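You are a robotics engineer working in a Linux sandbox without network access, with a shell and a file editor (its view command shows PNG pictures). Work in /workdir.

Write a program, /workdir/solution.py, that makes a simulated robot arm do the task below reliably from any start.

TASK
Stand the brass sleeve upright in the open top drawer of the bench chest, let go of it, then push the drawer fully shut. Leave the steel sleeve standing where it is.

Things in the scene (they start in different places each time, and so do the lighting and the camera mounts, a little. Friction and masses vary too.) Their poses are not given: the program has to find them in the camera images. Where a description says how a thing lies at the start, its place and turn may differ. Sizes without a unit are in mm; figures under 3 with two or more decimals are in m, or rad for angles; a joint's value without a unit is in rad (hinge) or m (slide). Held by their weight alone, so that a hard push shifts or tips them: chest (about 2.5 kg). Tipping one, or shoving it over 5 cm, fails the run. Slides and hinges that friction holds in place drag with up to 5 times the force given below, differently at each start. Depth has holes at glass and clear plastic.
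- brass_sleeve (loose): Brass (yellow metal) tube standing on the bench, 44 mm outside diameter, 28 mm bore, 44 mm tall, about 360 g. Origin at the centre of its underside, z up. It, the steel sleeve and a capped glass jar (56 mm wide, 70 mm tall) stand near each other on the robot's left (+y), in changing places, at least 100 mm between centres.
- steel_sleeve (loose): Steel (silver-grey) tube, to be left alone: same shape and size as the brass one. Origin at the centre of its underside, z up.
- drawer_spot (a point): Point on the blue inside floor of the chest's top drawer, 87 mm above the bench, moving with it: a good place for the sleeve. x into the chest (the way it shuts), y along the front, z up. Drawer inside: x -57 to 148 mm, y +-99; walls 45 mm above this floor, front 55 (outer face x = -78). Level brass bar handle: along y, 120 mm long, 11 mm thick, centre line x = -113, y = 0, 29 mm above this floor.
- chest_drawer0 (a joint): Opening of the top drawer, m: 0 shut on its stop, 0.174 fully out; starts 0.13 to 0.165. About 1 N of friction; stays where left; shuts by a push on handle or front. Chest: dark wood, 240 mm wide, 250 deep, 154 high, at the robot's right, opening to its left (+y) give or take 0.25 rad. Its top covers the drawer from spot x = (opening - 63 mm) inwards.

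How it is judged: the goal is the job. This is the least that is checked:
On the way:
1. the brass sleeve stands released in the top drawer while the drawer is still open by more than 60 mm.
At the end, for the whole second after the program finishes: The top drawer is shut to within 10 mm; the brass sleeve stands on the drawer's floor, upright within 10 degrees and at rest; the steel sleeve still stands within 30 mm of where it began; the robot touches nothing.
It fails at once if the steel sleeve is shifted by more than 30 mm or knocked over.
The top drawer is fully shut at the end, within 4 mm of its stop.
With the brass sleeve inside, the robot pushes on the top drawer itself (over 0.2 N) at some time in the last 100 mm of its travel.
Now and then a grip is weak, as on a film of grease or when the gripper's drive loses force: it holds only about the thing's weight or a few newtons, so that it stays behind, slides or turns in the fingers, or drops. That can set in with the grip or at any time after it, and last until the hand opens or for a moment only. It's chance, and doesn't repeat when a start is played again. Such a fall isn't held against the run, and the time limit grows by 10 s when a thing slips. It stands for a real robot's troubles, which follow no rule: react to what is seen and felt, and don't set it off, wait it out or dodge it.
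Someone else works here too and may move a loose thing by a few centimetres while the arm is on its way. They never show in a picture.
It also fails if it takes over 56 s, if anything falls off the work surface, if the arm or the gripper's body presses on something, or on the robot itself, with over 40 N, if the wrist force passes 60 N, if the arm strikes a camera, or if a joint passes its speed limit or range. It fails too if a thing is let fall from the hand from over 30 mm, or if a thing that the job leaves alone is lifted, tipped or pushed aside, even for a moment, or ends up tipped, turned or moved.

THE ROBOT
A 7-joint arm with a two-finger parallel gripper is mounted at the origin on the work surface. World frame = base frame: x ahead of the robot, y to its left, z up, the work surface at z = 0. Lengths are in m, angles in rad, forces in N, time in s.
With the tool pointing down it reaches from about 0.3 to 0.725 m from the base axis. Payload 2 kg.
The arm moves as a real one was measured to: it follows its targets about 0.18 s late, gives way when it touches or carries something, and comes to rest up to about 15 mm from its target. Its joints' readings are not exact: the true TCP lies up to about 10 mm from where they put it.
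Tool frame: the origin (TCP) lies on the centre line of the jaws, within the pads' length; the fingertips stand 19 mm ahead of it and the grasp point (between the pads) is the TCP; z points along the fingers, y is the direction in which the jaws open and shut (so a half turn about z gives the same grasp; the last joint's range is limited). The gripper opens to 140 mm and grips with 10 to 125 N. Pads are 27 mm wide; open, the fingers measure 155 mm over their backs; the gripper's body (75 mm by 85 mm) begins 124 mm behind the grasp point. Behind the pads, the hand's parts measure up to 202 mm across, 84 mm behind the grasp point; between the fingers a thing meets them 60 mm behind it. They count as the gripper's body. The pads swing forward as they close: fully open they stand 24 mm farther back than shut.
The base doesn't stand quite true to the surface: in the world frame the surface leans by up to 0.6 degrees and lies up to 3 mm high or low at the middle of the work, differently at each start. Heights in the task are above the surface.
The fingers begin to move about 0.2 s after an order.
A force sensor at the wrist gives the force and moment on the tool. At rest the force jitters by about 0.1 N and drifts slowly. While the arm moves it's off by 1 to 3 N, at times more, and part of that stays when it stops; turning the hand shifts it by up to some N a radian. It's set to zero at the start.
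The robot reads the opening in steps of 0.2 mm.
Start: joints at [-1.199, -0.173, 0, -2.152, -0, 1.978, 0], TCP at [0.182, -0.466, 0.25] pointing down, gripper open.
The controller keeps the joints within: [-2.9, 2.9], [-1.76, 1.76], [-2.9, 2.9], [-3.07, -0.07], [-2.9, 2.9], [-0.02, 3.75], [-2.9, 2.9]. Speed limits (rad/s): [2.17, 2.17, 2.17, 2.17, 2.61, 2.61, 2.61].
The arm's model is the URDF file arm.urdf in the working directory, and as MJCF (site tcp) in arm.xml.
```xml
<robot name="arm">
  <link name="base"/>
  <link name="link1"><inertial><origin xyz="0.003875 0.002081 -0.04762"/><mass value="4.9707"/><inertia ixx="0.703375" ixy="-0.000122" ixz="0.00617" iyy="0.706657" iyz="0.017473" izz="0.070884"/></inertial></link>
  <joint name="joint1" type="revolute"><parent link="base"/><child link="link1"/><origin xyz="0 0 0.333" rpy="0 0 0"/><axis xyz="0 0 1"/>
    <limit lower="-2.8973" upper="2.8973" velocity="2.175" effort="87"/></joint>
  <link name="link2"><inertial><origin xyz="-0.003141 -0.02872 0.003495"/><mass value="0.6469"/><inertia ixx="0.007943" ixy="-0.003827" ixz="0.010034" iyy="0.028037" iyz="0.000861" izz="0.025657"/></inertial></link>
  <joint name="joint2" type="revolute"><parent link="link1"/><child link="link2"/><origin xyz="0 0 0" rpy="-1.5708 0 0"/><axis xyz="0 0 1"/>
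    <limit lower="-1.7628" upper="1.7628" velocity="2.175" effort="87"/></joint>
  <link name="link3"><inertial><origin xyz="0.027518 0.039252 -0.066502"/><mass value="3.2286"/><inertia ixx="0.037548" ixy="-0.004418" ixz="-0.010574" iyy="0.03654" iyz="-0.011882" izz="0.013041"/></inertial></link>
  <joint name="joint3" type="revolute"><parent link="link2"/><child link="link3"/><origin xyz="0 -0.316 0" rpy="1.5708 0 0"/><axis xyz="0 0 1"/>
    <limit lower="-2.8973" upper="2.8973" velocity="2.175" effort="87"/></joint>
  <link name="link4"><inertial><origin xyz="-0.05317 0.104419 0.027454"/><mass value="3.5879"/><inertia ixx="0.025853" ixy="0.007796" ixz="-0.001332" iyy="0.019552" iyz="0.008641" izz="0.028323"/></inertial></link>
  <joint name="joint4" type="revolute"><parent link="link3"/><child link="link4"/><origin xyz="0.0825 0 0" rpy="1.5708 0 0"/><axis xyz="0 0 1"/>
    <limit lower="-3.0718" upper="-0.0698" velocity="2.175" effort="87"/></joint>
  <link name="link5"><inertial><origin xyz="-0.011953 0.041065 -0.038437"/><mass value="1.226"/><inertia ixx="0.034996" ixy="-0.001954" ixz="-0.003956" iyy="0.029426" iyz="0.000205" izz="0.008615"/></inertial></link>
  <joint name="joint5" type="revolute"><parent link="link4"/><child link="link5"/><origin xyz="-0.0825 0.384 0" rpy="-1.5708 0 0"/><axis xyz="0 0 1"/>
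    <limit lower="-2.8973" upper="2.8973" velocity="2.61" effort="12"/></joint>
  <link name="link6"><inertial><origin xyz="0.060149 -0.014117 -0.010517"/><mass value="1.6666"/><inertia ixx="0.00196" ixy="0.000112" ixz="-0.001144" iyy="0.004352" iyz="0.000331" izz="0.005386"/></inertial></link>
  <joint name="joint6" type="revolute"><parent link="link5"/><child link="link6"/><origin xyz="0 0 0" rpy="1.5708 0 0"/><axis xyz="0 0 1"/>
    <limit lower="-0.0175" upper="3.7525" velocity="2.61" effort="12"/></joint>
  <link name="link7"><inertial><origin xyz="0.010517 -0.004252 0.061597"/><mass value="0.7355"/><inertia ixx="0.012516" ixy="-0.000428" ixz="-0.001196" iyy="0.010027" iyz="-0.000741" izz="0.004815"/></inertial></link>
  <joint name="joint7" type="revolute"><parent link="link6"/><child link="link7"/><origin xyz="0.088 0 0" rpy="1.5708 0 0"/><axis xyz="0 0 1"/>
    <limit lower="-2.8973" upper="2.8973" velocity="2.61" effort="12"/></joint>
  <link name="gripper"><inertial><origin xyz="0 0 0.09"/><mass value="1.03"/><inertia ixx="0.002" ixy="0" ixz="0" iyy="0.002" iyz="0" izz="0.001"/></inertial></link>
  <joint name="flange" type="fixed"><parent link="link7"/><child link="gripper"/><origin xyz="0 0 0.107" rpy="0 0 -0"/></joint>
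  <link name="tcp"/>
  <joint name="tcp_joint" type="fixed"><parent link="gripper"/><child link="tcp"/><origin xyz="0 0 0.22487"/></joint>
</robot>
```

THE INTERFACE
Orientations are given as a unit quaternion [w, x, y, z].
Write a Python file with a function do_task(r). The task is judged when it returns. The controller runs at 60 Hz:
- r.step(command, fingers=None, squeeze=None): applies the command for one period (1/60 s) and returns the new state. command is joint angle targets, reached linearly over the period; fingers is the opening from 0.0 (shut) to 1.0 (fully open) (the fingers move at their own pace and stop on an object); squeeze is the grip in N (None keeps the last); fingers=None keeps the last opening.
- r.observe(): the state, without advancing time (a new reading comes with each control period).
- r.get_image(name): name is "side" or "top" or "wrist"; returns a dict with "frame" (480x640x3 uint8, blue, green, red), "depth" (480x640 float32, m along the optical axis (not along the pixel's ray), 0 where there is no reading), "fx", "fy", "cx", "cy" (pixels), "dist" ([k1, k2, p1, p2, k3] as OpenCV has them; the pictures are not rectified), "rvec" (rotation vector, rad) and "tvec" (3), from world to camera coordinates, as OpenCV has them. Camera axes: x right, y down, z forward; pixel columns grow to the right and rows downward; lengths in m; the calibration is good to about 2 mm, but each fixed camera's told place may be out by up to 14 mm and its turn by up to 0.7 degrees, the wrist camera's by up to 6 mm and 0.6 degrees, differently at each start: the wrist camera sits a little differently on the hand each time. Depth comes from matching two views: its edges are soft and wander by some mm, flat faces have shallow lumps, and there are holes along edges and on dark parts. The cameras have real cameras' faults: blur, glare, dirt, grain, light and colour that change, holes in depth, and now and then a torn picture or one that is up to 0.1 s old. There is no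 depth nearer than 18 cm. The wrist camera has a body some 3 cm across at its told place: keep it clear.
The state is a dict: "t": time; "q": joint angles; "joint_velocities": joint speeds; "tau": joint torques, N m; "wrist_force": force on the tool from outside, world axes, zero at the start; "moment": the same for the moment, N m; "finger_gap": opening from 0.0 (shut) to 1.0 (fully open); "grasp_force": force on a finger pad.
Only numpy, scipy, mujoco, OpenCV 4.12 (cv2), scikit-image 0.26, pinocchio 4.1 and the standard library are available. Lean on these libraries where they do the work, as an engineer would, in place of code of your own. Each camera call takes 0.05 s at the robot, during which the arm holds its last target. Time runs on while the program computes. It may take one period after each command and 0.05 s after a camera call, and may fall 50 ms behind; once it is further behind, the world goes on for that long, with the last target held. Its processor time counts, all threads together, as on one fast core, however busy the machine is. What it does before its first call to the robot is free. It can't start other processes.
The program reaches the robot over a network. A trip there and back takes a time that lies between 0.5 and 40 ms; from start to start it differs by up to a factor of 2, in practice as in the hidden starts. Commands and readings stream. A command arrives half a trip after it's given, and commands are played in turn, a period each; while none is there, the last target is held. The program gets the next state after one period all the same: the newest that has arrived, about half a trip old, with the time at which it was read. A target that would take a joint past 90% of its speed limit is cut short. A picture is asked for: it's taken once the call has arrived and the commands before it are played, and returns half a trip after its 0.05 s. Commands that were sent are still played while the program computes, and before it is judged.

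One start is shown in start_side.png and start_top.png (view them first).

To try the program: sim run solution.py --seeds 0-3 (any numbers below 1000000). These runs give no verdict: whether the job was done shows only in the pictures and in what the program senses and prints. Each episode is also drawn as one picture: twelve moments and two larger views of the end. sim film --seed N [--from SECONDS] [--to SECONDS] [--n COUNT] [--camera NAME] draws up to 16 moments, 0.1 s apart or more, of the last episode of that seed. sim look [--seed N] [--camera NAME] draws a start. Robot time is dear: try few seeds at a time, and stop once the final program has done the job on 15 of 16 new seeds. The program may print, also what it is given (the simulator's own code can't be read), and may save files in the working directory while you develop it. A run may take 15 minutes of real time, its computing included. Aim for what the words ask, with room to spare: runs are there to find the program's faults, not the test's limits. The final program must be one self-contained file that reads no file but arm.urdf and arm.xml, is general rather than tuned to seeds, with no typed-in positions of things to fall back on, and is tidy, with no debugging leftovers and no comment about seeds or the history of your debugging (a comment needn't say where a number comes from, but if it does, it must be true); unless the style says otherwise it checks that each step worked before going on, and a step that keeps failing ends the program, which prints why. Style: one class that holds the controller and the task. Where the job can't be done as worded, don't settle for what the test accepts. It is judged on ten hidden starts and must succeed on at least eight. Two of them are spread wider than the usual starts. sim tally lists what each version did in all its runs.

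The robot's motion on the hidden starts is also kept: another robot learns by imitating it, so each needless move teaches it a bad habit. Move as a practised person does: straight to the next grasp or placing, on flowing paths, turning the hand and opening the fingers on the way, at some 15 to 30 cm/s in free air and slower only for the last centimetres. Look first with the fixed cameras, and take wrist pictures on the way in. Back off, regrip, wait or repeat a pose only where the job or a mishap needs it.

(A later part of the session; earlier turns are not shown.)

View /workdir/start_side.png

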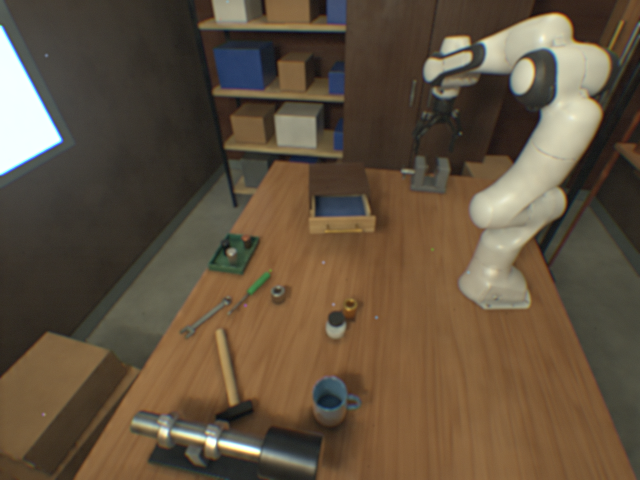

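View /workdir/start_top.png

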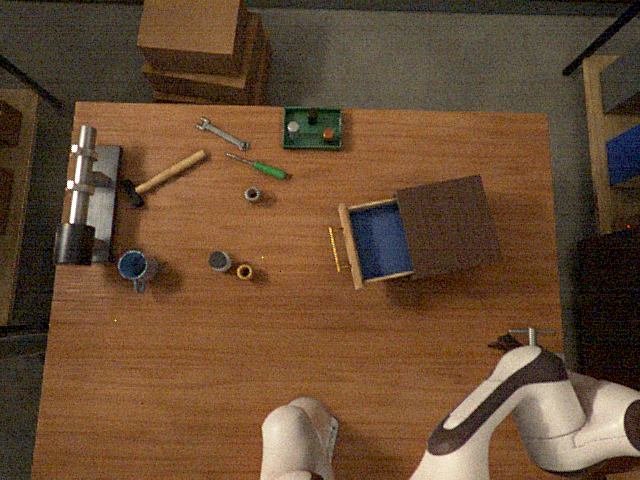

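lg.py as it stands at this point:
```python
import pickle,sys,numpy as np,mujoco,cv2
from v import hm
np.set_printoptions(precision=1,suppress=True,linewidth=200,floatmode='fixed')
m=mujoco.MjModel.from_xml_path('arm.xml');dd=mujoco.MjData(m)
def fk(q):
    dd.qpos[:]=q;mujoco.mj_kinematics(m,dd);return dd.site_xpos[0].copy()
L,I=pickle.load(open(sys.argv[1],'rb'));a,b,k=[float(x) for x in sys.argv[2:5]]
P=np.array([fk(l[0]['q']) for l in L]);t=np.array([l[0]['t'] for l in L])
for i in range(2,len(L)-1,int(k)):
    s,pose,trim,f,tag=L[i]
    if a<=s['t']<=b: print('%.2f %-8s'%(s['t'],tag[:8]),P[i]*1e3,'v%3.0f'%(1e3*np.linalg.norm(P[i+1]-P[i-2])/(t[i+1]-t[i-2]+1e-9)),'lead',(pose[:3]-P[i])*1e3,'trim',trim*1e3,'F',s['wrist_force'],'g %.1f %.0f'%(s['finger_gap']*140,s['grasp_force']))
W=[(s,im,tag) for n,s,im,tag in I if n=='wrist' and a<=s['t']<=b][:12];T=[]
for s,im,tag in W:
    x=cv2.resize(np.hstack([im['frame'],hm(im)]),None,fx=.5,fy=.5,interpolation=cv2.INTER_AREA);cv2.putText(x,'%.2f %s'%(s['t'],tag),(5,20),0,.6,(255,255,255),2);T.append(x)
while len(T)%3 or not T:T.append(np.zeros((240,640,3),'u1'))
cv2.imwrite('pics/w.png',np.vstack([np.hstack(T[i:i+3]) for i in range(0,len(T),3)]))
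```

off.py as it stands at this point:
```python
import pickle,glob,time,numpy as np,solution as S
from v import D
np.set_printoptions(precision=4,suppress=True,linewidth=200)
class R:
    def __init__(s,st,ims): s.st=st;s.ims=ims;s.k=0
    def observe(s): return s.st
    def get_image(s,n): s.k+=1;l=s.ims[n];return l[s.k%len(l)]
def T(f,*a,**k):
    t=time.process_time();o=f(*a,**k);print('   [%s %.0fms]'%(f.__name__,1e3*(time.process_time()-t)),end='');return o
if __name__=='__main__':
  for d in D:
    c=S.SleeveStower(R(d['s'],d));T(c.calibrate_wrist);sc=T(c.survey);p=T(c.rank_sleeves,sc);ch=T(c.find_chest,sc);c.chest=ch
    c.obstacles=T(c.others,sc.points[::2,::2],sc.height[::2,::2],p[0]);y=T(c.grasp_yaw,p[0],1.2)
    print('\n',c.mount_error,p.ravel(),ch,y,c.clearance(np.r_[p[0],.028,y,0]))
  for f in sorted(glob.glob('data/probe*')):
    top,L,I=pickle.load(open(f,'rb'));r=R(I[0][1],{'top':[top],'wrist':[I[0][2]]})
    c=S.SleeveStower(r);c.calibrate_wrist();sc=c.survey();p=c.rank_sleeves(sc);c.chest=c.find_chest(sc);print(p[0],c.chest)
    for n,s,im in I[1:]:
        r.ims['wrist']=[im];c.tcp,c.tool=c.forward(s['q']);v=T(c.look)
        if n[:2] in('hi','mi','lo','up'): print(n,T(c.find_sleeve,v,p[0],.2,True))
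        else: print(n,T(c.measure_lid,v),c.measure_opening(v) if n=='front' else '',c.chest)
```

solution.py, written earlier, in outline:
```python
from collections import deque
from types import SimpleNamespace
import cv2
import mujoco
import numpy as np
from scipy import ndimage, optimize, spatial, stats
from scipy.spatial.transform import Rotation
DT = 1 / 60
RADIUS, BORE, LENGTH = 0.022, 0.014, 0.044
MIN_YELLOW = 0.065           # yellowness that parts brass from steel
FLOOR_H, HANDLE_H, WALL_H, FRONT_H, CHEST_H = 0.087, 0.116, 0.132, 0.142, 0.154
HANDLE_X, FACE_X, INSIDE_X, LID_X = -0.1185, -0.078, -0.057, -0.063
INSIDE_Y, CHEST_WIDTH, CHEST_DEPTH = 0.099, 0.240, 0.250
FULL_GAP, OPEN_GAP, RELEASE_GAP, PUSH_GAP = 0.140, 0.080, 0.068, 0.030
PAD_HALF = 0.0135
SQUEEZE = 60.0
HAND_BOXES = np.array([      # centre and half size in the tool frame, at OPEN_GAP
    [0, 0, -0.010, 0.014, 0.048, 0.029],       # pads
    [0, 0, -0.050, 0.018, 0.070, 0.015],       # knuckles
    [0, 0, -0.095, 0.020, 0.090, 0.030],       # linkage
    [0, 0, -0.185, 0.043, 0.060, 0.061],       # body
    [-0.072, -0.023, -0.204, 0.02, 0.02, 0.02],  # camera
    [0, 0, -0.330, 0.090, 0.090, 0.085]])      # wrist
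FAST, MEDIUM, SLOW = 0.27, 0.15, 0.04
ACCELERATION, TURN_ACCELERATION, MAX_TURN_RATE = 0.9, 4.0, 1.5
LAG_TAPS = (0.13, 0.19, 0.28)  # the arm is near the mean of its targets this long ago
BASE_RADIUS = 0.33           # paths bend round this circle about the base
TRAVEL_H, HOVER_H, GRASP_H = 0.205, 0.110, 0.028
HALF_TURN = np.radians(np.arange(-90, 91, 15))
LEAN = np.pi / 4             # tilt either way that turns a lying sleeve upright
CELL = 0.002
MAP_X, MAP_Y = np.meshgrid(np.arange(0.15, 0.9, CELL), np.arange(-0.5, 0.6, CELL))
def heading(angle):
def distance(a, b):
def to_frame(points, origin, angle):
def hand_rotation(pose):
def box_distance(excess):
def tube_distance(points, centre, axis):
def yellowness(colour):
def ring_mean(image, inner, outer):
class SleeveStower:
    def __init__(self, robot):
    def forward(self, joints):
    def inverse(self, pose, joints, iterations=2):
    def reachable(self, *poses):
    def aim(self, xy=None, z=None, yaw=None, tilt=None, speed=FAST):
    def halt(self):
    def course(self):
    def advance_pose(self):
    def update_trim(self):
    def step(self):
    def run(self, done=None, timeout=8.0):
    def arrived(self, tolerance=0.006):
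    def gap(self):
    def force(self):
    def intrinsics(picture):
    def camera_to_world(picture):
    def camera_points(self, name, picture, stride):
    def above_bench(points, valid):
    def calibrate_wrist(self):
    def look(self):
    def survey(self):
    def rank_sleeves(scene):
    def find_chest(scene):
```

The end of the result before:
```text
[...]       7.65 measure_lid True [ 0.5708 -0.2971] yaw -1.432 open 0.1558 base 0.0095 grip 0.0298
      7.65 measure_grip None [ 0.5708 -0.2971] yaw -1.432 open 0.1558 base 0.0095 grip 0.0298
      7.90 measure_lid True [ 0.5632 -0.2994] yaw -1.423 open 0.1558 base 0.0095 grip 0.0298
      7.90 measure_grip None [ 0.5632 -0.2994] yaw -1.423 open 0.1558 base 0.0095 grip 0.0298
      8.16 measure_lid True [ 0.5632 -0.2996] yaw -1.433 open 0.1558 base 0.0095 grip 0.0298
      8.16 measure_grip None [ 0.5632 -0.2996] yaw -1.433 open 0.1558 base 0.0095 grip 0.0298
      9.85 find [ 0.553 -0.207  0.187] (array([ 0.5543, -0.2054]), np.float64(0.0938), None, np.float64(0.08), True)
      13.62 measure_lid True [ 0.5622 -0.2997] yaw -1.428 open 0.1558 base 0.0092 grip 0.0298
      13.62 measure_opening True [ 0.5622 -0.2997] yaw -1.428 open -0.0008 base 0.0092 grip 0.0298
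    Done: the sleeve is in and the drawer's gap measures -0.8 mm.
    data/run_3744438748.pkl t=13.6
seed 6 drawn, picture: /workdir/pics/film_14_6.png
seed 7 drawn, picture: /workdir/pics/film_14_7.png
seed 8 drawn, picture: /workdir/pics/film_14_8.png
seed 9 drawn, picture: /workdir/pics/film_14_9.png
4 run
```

```bash
cd /workdir; python3 lg.py data/run_3744551792.pkl 12.2 14.2 3; python3 lg.py data/run_3746201770.pkl 12.6 14.4 3;  python3 lg.py data/run_3744166659.pkl 12.2 13.2 3; python3 lg.py data/run_3746201770.pkl 3 11 1000
cat > off4.py <<'E'
from off import *
import sys
from solution import *
for f in sys.argv[1:]:
    L,I=pickle.load(open(f,'rb'));r=R(I[0][1],{'top':[x[2] for x in I[1:4]],'wrist':[I[0][2]]})
    c=S.SleeveStower(r);c.calibrate_wrist();sc,sl=c.first_look()
    y,room=c.best_yaw(sl.xy,.028,c.drawer_yaw-.3+HALF_TURN,c.drawer_yaw-.3);print(f,sl.xy,y,room,c.mount_error)
    for n,s,im,tag in I[4:6]:
        r.ims['wrist']=[im];c.tcp,c.tool=c.forward(s['q']);v=c.look();seen=c.find_sleeve(v,sl.xy,.08)
        if seen:
            T(c.note_obstacles,v,seen);O=c.all_obstacles();p=np.r_[seen.xy,.028,y,0];print(c.clearance(O,p))
            O=O[np.hypot(*(O[:,:2]-seen.xy).T)<.06];print((O-np.r_[seen.xy,0])[:8])
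E
python3 off4.py data/run_374*
```

View /workdir/pics/w.png

```text
12.24 push_shu [586.0   1.0 126.4] v114 lead [ -1.7 -32.0   2.1] trim [ 0.9 -2.0 -1.0] F [-4.7 -3.2  0.0] g 30.1 1
12.29 push_shu [586.0  -4.6 126.4] v114 lead [ -2.1 -33.8   2.1] trim [ 0.9 -2.0 -0.7] F [-4.1 -2.5  0.8] g 30.1 2
12.34 push_shu [585.9 -10.5 126.4] v119 lead [ -2.5 -35.5   2.1] trim [ 0.9 -2.0 -0.4] F [-3.3 -1.3  1.0] g 30.1 2
12.39 push_shu [585.8 -16.8 126.4] v129 lead [ -2.8 -36.7   2.1] trim [ 0.8 -2.1 -0.2] F [-5.1  0.4  0.6] g 30.1 2
12.44 push_shu [585.5 -23.5 126.4] v138 lead [ -3.0 -37.4   2.1] trim [ 0.7 -2.1  0.1] F [-4.0 -0.2  0.9] g 30.1 2
12.49 push_shu [585.2 -30.7 126.4] v146 lead [ -3.1 -37.8   2.1] trim [ 0.6 -2.2  0.3] F [-3.9  0.5  0.6] g 30.1 2
12.54 push_shu [584.8 -38.1 126.4] v151 lead [ -3.1 -37.8   2.1] trim [ 0.5 -2.2  0.6] F [-5.0 -0.4  0.8] g 30.1 2
12.59 push_shu [584.2 -45.8 126.4] v155 lead [ -3.0 -37.6   2.1] trim [ 0.4 -2.3  0.9] F [-3.5 -2.0  0.5] g 30.1 2
12.64 push_shu [583.6 -53.6 126.4] v157 lead [ -2.8 -37.3   2.1] trim [ 0.3 -2.3  1.1] F [-3.5 -1.9  0.5] g 30.1 2
12.69 push_shu [582.8 -61.4 126.4] v156 lead [ -2.5 -37.0   2.1] trim [ 0.3 -2.3  1.4] F [-4.8 -0.7 -0.9] g 30.1 2
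12.74 push_shu [582.2 -69.2 126.5] v155 lead [ -2.3 -36.7   2.0] trim [ 0.2 -2.4  1.6] F [-4.0 -0.7 -2.0] g 30.1 2
12.79 push_shu [581.6 -76.8 126.6] v153 lead [ -2.2 -36.5   1.9] trim [ 0.2 -2.4  1.9] F [-3.3 -1.0 -2.8] g 30.1 2
12.84 push_shu [580.8 -84.3 126.6] v151 lead [ -1.9 -36.5   1.9] trim [ 0.2 -2.5  2.1] F [-3.1 -0.6 -4.6] g 30.1 2
12.89 push_shu [579.7 -91.7 126.6] v149 lead [ -1.2 -36.6   1.9] trim [ 0.3 -2.5  2.4] F [-2.8 -0.1 -3.5] g 30.1 2
12.94 push_shu [578.5 -99.0 126.6] v147 lead [ -0.4 -36.8   1.9] trim [ 0.4 -2.6  2.6] F [-0.9 -0.7 -3.1] g 30.1 2
12.99 push_shu [ 577.3 -106.2  126.6] v147 lead [  0.4 -37.1   1.9] trim [ 0.7 -2.6  2.8] F [-2.1 -1.2 -4.1] g 30.1 2
13.04 push_shu [ 576.0 -113.4  126.6] v145 lead [  1.2 -37.4   1.9] trim [ 1.0 -2.7  3.1] F [-1.8 -1.8 -5.7] g 30.1 2
13.09 push_shu [ 574.8 -120.5  126.6] v145 lead [  2.0 -36.2   1.9] trim [ 1.0 -2.7  3.1] F [-0.8 -0.9 -3.8] g 30.1 2
13.14 push_shu [ 573.9 -127.7  126.6] v144 lead [  2.7 -32.8   1.8] trim [ 1.0 -2.7  3.1] F [-0.3  1.1 -4.1] g 30.1 2
13.19 push_shu [ 573.3 -134.7  126.6] v137 lead [  3.2 -27.9   1.9] trim [ 1.0 -2.7  3.1] F [-1.7 -0.4 -4.8] g 30.1 2
13.24 push_shu [ 572.9 -141.1  126.6] v123 lead [  3.5 -23.5   1.9] trim [ 1.0 -2.7  3.1] F [-1.5 -2.0 -4.6] g 30.1 2
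13.29 push_shu [ 572.6 -146.6  126.5] v102 lead [  3.6 -20.0   1.9] trim [ 1.0 -2.7  3.1] F [-2.2 -3.2 -3.7] g 30.1 2
13.34 push_shu [ 572.5 -150.9  126.6] v 79 lead [  3.7 -17.7   1.9] trim [ 1.0 -2.7  3.1] F [-1.9 -2.9 -3.9] g 30.1 2
13.39 push_shu [ 572.3 -154.1  126.6] v 59 lead [  3.7 -16.4   1.9] trim [ 1.0 -2.7  3.1] F [-2.9 -1.9 -3.3] g 30.1 2
13.44 push_shu [ 572.1 -156.5  126.5] v 42 lead [  3.8 -16.1   2.0] trim [ 1.0 -2.7  3.1] F [-3.4 -1.5 -3.3] g 30.1 2
13.49 push_shu [ 572.1 -158.2  126.5] v 32 lead [  3.7 -16.3   1.9] trim [ 1.0 -2.7  3.1] F [-3.0 -0.8 -3.1] g 30.1 2
13.54 push_shu [ 572.0 -159.6  126.5] v 26 lead [  3.7 -17.0   2.0] trim [ 1.0 -2.7  3.1] F [-3.4 -0.9 -2.9] g 30.1 2
13.59 push_shu [ 571.9 -160.9  126.5] v 25 lead [  3.6 -17.7   2.0] trim [ 1.0 -2.7  3.1] F [-3.1 -0.5 -2.7] g 30.1 2
13.64 push_shu [ 571.9 -162.2  126.5] v 27 lead [  3.6 -18.4   1.9] trim [ 1.0 -2.7  3.1] F [-2.6 -0.9 -2.9] g 30.1 2
13.69 push_shu [ 571.8 -163.6  126.5] v 30 lead [  3.6 -19.0   2.0] trim [ 1.0 -2.7  3.1] F [-3.3 -1.1 -2.9] g 30.1 2
13.74 push_shu [ 571.7 -165.0  126.5] v 21 lead [  3.6 -19.5   2.0] trim [ 1.0 -2.7  3.1] F [-2.2  2.0 -2.3] g 30.1 4
13.79 push_shu [ 571.6 -165.7  126.5] v 16 lead [  3.5 -20.1   1.9] trim [ 1.0 -2.7  3.1] F [-2.8  1.1 -2.2] g 30.1 3
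13.84 check_sh [ 571.5 -166.4  126.5] v 14 lead [0.1 1.2 0.0] trim [ 1.0 -2.7  3.1] F [-2.8  1.4 -1.8] g 30.1 3
13.89 check_sh [ 571.6 -166.8  126.5] v  2 lead [0.2 4.5 0.0] trim [ 1.0 -2.7  3.1] F [-2.4 -1.5 -1.6] g 30.1 3
13.94 check_sh [ 571.7 -166.3  126.5] v 12 lead [0.4 8.9 0.8] trim [ 1.4 -3.2  3.2] F [-4.1 -4.8 -0.2] g 30.1 0
13.99 check_sh [ 571.9 -165.8  126.5] v 15 lead [ 0.5 12.5  3.7] trim [ 1.4 -3.3  3.3] F [-3.7 -5.1 -0.1] g 30.1 0
14.04 check_sh [ 572.2 -164.7  126.6] v 27 lead [ 0.3 14.4  8.9] trim [ 1.4 -3.3  3.3] F [-3.7 -6.1 -0.1] g 30.1 0
14.09 check_sh [ 572.8 -162.9  127.0] v 44 lead [-0.2 14.7 16.1] trim [ 1.4 -3.3  3.4] F [-4.4 -5.2 -1.0] g 30.1 0
14.14 check_sh [ 573.8 -160.6  128.1] v 62 lead [-1.1 13.5 24.7] trim [ 1.2 -3.3  3.4] F [-3.9 -5.3 -0.2] g 30.1 0
14.19 check_sh [ 574.6 -157.8  130.6] v 83 lead [-1.9 11.4 32.4] trim [ 1.0 -3.1  3.3] F [-3.4 -4.0 -1.0] g 30.1 0
12.60 push_shu [417.2 -78.2 125.0] v108 lead [ 12.3 -39.5  -0.6] trim [ 2.4  3.0 -0.5] F [3.5 9.6 0.2] g 30.1 2
12.65 push_shu [418.2 -83.7 125.0] v114 lead [ 12.4 -41.4  -0.5] trim [ 3.1  3.0 -0.6] F [ 2.8 10.7  1.4] g 30.1 2
12.70 push_shu [419.4 -89.6 125.0] v123 lead [ 12.2 -42.9  -0.6] trim [ 3.9  3.1 -0.6] F [ 4.1 11.3  0.5] g 30.1 2
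12.75 push_shu [420.7 -95.9 125.0] v132 lead [ 11.9 -44.1  -0.6] trim [ 4.6  3.1 -0.7] F [ 3.8 11.4  1.2] g 30.1 2
12.80 push_shu [ 422.3 -102.5  125.1] v139 lead [ 11.4 -44.9  -0.7] trim [ 5.3  3.1 -0.8] F [ 4.2 10.4  2.0] g 30.1 2
12.85 push_shu [ 424.0 -109.5  125.1] v146 lead [ 10.8 -45.3  -0.6] trim [ 5.9  3.1 -0.9] F [ 4.2 10.0  1.4] g 30.1 2
12.90 push_shu [ 425.8 -116.7  125.1] v150 lead [ 10.1 -45.5  -0.7] trim [ 6.4  3.1 -0.9] F [ 5.5 11.2  0.2] g 30.1 2
12.95 push_shu [ 427.7 -124.0  125.1] v152 lead [  9.2 -45.6  -0.7] trim [ 6.8  3.1 -1.0] F [ 4.2 11.1  1.1] g 30.1 2
13.00 push_shu [ 429.6 -131.5  125.1] v154 lead [  8.4 -45.6  -0.7] trim [ 7.1  3.0 -1.1] F [ 4.4 10.2  0.4] g 30.1 2
13.05 push_shu [ 431.5 -139.0  125.1] v154 lead [  7.6 -45.6  -0.7] trim [ 7.3  2.9 -1.2] F [4.0 9.5 0.8] g 30.1 2
13.10 push_shu [ 433.3 -146.5  125.2] v155 lead [  6.8 -45.5  -0.7] trim [ 7.4  2.9 -1.3] F [ 3.7 11.6  1.3] g 30.1 2
13.15 push_shu [ 434.9 -154.0  125.2] v153 lead [  6.2 -45.4  -0.8] trim [ 7.5  2.8 -1.4] F [ 4.6 11.1  2.6] g 30.1 2
13.20 push_shu [ 436.3 -161.4  125.2] v151 lead [  5.9 -45.4  -0.8] trim [ 7.4  2.7 -1.5] F [ 2.6 10.9  0.9] g 30.1 2
13.25 push_shu [ 437.4 -168.8  125.3] v150 lead [  5.8 -45.4  -0.8] trim [ 7.4  2.6 -1.6] F [ 3.5 11.4  1.8] g 30.1 2
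13.30 push_shu [ 438.4 -176.2  125.3] v149 lead [  5.9 -45.2  -0.9] trim [ 7.3  2.5 -1.7] F [ 4.1 12.9  3.4] g 30.1 2
13.35 push_shu [ 439.3 -183.6  125.4] v148 lead [  5.7 -43.0  -0.9] trim [ 7.3  2.5 -1.7] F [ 2.9 10.8  1.7] g 30.1 2
13.40 push_shu [ 440.1 -190.9  125.4] v146 lead [  5.4 -38.7  -1.0] trim [ 7.3  2.5 -1.7] F [ 1.9 10.8  2.2] g 30.1 2
13.45 push_shu [ 440.9 -197.9  125.4] v136 lead [  4.9 -33.7  -1.0] trim [ 7.3  2.5 -1.7] F [2.5 9.9 3.6] g 30.1 2
13.50 push_shu [ 441.6 -204.2  125.4] v120 lead [  4.5 -29.4  -1.0] trim [ 7.3  2.5 -1.7] F [3.4 8.6 2.8] g 30.1 2
13.55 push_shu [ 442.2 -209.4  125.4] v 97 lead [  4.2 -26.1  -1.0] trim [ 7.3  2.5 -1.7] F [4.0 8.5 3.0] g 30.1 2
13.60 push_shu [ 442.7 -213.4  125.4] v 75 lead [  3.9 -24.1  -0.9] trim [ 7.3  2.5 -1.7] F [3.1 9.4 3.0] g 30.1 2
13.65 push_shu [ 443.1 -216.4  125.2] v 55 lead [  3.8 -23.0  -0.8] trim [ 7.3  2.5 -1.7] F [ 2.8 10.2  3.1] g 30.1 2
13.70 push_shu [ 443.5 -218.7  125.1] v 42 lead [  3.6 -22.8  -0.7] trim [ 7.3  2.5 -1.7] F [ 2.8 10.2  2.4] g 30.1 2
13.75 push_shu [ 443.9 -220.4  124.9] v 33 lead [  3.6 -23.0  -0.5] trim [ 7.3  2.5 -1.7] F [ 2.2 10.5  2.9] g 30.1 2
13.80 push_shu [ 444.2 -221.9  124.8] v 29 lead [  3.6 -23.5  -0.4] trim [ 7.3  2.5 -1.7] F [ 3.2 11.2  2.9] g 30.1 2
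13.85 push_shu [ 444.4 -223.3  124.8] v 28 lead [  3.6 -24.1  -0.3] trim [ 7.3  2.5 -1.7] F [ 2.5 10.5  3.8] g 30.1 2
13.90 push_shu [ 444.5 -224.7  124.8] v 30 lead [  3.8 -24.6  -0.4] trim [ 7.3  2.5 -1.7] F [ 3.0 11.1  2.4] g 30.1 2
13.95 push_shu [ 444.7 -226.3  124.8] v 32 lead [  3.9 -25.0  -0.4] trim [ 7.3  2.5 -1.7] F [ 2.4 11.0  2.5] g 30.1 2
14.00 push_shu [ 444.9 -228.0  124.8] v 35 lead [  3.9 -25.0  -0.4] trim [ 7.3  2.5 -1.7] F [ 2.7 10.9  2.7] g 30.1 2
14.05 push_shu [ 445.1 -229.8  124.8] v 36 lead [  3.9 -24.2  -0.4] trim [ 7.3  2.5 -1.7] F [ 1.8 11.0  2.1] g 30.1 2
14.10 check_sh [ 445.3 -231.6  124.8] v 37 lead [-0.4  3.3  0.0] trim [ 7.3  2.5 -1.7] F [ 1.7 11.1  2.3] g 30.1 2
14.15 check_sh [ 445.4 -232.6  124.7] v  7 lead [-1.1  8.0  0.1] trim [ 7.3  2.5 -1.7] F [4.5 5.3 1.4] g 30.1 1
14.20 check_sh [ 445.8 -231.7  124.6] v 32 lead [-2.2 11.9  1.7] trim [ 7.5  2.0 -1.7] F [4.7 5.2 0.3] g 30.1 0
14.25 check_sh [ 447.0 -229.5  124.6] v 56 lead [-3.9 13.4  5.5] trim [ 7.4  1.9 -1.6] F [ 5.5  6.2 -0.4] g 30.1 0
14.30 check_sh [ 448.5 -226.5  124.6] v 70 lead [-5.7 13.1 11.5] trim [ 7.1  1.9 -1.6] F [6.1 6.5 0.3] g 30.1 0
14.35 check_sh [ 450.2 -223.2  124.7] v 75 lead [-7.7 11.5 19.6] trim [ 6.5  1.8 -1.5] F [ 5.4  7.0 -0.3] g 30.1 0
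14.40 check_sh [ 452.0 -220.1  125.6] v 74 lead [-9.7  9.4 28.9] trim [ 5.8  1.6 -1.4] F [ 6.4  6.9 -1.2] g 30.1 0
12.23 push_shu [ 546.2 -116.0  121.7] v150 lead [ -5.1 -31.4   3.2] trim [-2.5 -1.8  3.7] F [-1.1  2.0 -1.3] g 30.1 1
12.28 push_shu [ 544.9 -123.3  121.8] v148 lead [ -4.6 -30.8   3.0] trim [-2.5 -1.8  3.8] F [-1.1  1.6 -1.8] g 30.1 1
12.33 push_shu [ 543.5 -130.6  122.0] v148 lead [ -3.8 -28.0   2.8] trim [-2.5 -1.8  3.8] F [-1.3  1.9 -1.4] g 30.1 1
12.38 push_shu [ 542.0 -137.7  122.3] v143 lead [ -2.6 -23.3   2.6] trim [-2.5 -1.8  3.8] F [-2.4  1.0 -1.4] g 30.1 1
12.43 push_shu [ 540.5 -144.4  122.5] v131 lead [ -1.4 -18.6   2.3] trim [-2.5 -1.8  3.8] F [-3.1 -0.3 -1.1] g 30.1 1
12.48 push_shu [ 539.2 -150.1  122.8] v110 lead [ -0.3 -14.8   2.1] trim [-2.5 -1.8  3.8] F [-3.2 -0.4 -1.1] g 30.1 1
12.53 push_shu [ 538.0 -154.6  123.1] v 86 lead [  0.6 -12.3   1.8] trim [-2.5 -1.8  3.8] F [-2.4 -0.7 -0.7] g 30.1 1
12.58 push_shu [ 537.2 -158.0  123.2] v 63 lead [  1.2 -10.8   1.6] trim [-2.5 -1.8  3.8] F [-2.5 -0.8 -1.8] g 30.1 1
12.63 push_shu [ 536.6 -160.5  123.4] v 43 lead [  1.5 -10.4   1.5] trim [-2.5 -1.8  3.8] F [-1.7  1.1 -1.3] g 30.1 1
12.68 push_shu [ 536.5 -161.1  123.4] v  3 lead [  1.4 -11.7   1.5] trim [-2.5 -1.8  3.8] F [-1.9  3.7 -0.8] g 30.1 2
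12.73 push_shu [ 536.5 -161.2  123.4] v  1 lead [  1.1 -13.7   1.5] trim [-2.5 -1.8  3.8] F [-2.6  3.3 -0.7] g 30.1 2
12.78 push_shu [ 536.4 -161.3  123.4] v  4 lead [  0.9 -15.5   1.5] trim [-2.5 -1.8  3.8] F [-2.2  4.8 -0.4] g 30.1 3
12.83 check_sh [ 536.4 -161.4  123.4] v  2 lead [ 0.0  0.3 -0.0] trim [-2.5 -1.8  3.8] F [-2.1  5.4 -0.5] g 30.1 3
12.88 check_sh [ 536.4 -161.5  123.4] v  5 lead [ 0.3  2.6 -0.0] trim [-2.5 -1.8  3.8] F [-2.3  6.5  0.0] g 30.1 3
12.93 check_sh [ 536.5 -160.9  123.4] v 11 lead [0.7 6.3 0.3] trim [-2.4 -2.1  3.9] F [-3.9  0.3 -0.0] g 30.1 0
12.98 check_sh [ 536.7 -160.6  123.5] v  7 lead [ 1.2 10.5  2.4] trim [-2.4 -2.4  4.0] F [-3.4 -0.5  0.2] g 30.1 0
13.03 check_sh [ 536.9 -160.1  123.7] v 15 lead [ 1.4 13.4  6.7] trim [-2.4 -2.5  3.9] F [-3.5 -0.9  0.1] g 30.1 0
13.08 check_sh [ 537.4 -159.0  124.2] v 34 lead [ 1.2 14.6 12.9] trim [-2.4 -2.5  3.9] F [-3.5 -1.6  0.3] g 30.1 0
13.13 check_sh [ 538.3 -157.1  125.3] v 54 lead [ 0.4 14.2 20.8] trim [-2.5 -2.4  3.9] F [-4.1 -1.7 -0.1] g 30.1 0
13.18 check_sh [ 539.1 -154.7  127.5] v 75 lead [-0.3 12.5 29.1] trim [-2.6 -2.3  3.7] F [-3.3 -0.7 -1.3] g 30.1 0
data/run_3744166659.pkl [0.466 0.206] 1.1308754410187871 0.05256088828960026 [0.001 0.001 0.   ]
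   [note_obstacles 2ms]0.00034072009895624866
[[-0.0545  0.0096  0.0421]
 [ 0.0317 -0.0498  0.1189]
 [ 0.0262 -0.046   0.1283]
 [ 0.0296 -0.0437  0.1213]
 [ 0.0292 -0.041   0.1271]
 [ 0.0344 -0.048   0.1091]
 [ 0.0359 -0.0403  0.1075]]
   [note_obstacles 2ms]-0.005213512664678269
[[-0.0558  0.0096  0.0421]
 [ 0.0303 -0.0498  0.1189]
 [ 0.0248 -0.0459  0.1283]
 [ 0.0283 -0.0437  0.1213]
 [ 0.0278 -0.041   0.1271]
 [ 0.0331 -0.0479  0.1091]
 [ 0.0345 -0.0402  0.1075]
 [-0.0505  0.0188  0.0236]]
data/run_3744438748.pkl [0.61  0.052] 1.404128643580312 0.09095768495735354 [ 0.0001 -0.0027  0.    ]
   [note_obstacles 2ms]-0.016965752637143144
[[-0.0421  0.0182  0.0877]
 [-0.0407  0.027   0.0556]
 [-0.0399  0.0333  0.0331]
 [ 0.0586 -0.0068  0.1201]]
   [note_obstacles 2ms]-0.017801101887260327
[[-0.0475  0.0364  0.0166]
 [-0.0412  0.0172  0.0877]
 [-0.0397  0.026   0.0556]
 [-0.039   0.0323  0.0331]]
data/run_3744551792.pkl [0.626 0.23 ] 1.207739729558709 0.05229428954200592 [ 0.0014 -0.0015  0.    ]
   [note_obstacles 5ms]-0.004591840781319507
[[ 0.0228 -0.0441  0.111 ]
 [ 0.0207 -0.0469  0.1272]
 [ 0.0445 -0.0227  0.0412]
 [ 0.0449 -0.0186  0.0457]
 [ 0.0475 -0.0146  0.0428]
 [ 0.0442 -0.0016  0.0972]
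 [ 0.045  -0.0006  0.1015]]
   [note_obstacles 4ms]-0.005089558085636931
[[ 0.0219 -0.0443  0.111 ]
 [ 0.0198 -0.0471  0.1272]
 [ 0.0436 -0.0228  0.0412]
 [ 0.044  -0.0188  0.0457]
 [ 0.0466 -0.0148  0.0428]
 [ 0.0433 -0.0018  0.0972]
 [ 0.044  -0.0008  0.1015]
 [ 0.0318 -0.0305  0.0667]]
data/run_3746201770.pkl [0.55  0.116] 0.8926800660799304 0.040462322306046114 [0.0015 0.002  0.    ]
   [note_obstacles 3ms]-0.007911881013516232
[[-0.0536  0.0056  0.0426]
 [-0.0506  0.0091  0.0258]
 [ 0.0268 -0.053   0.086 ]]
```

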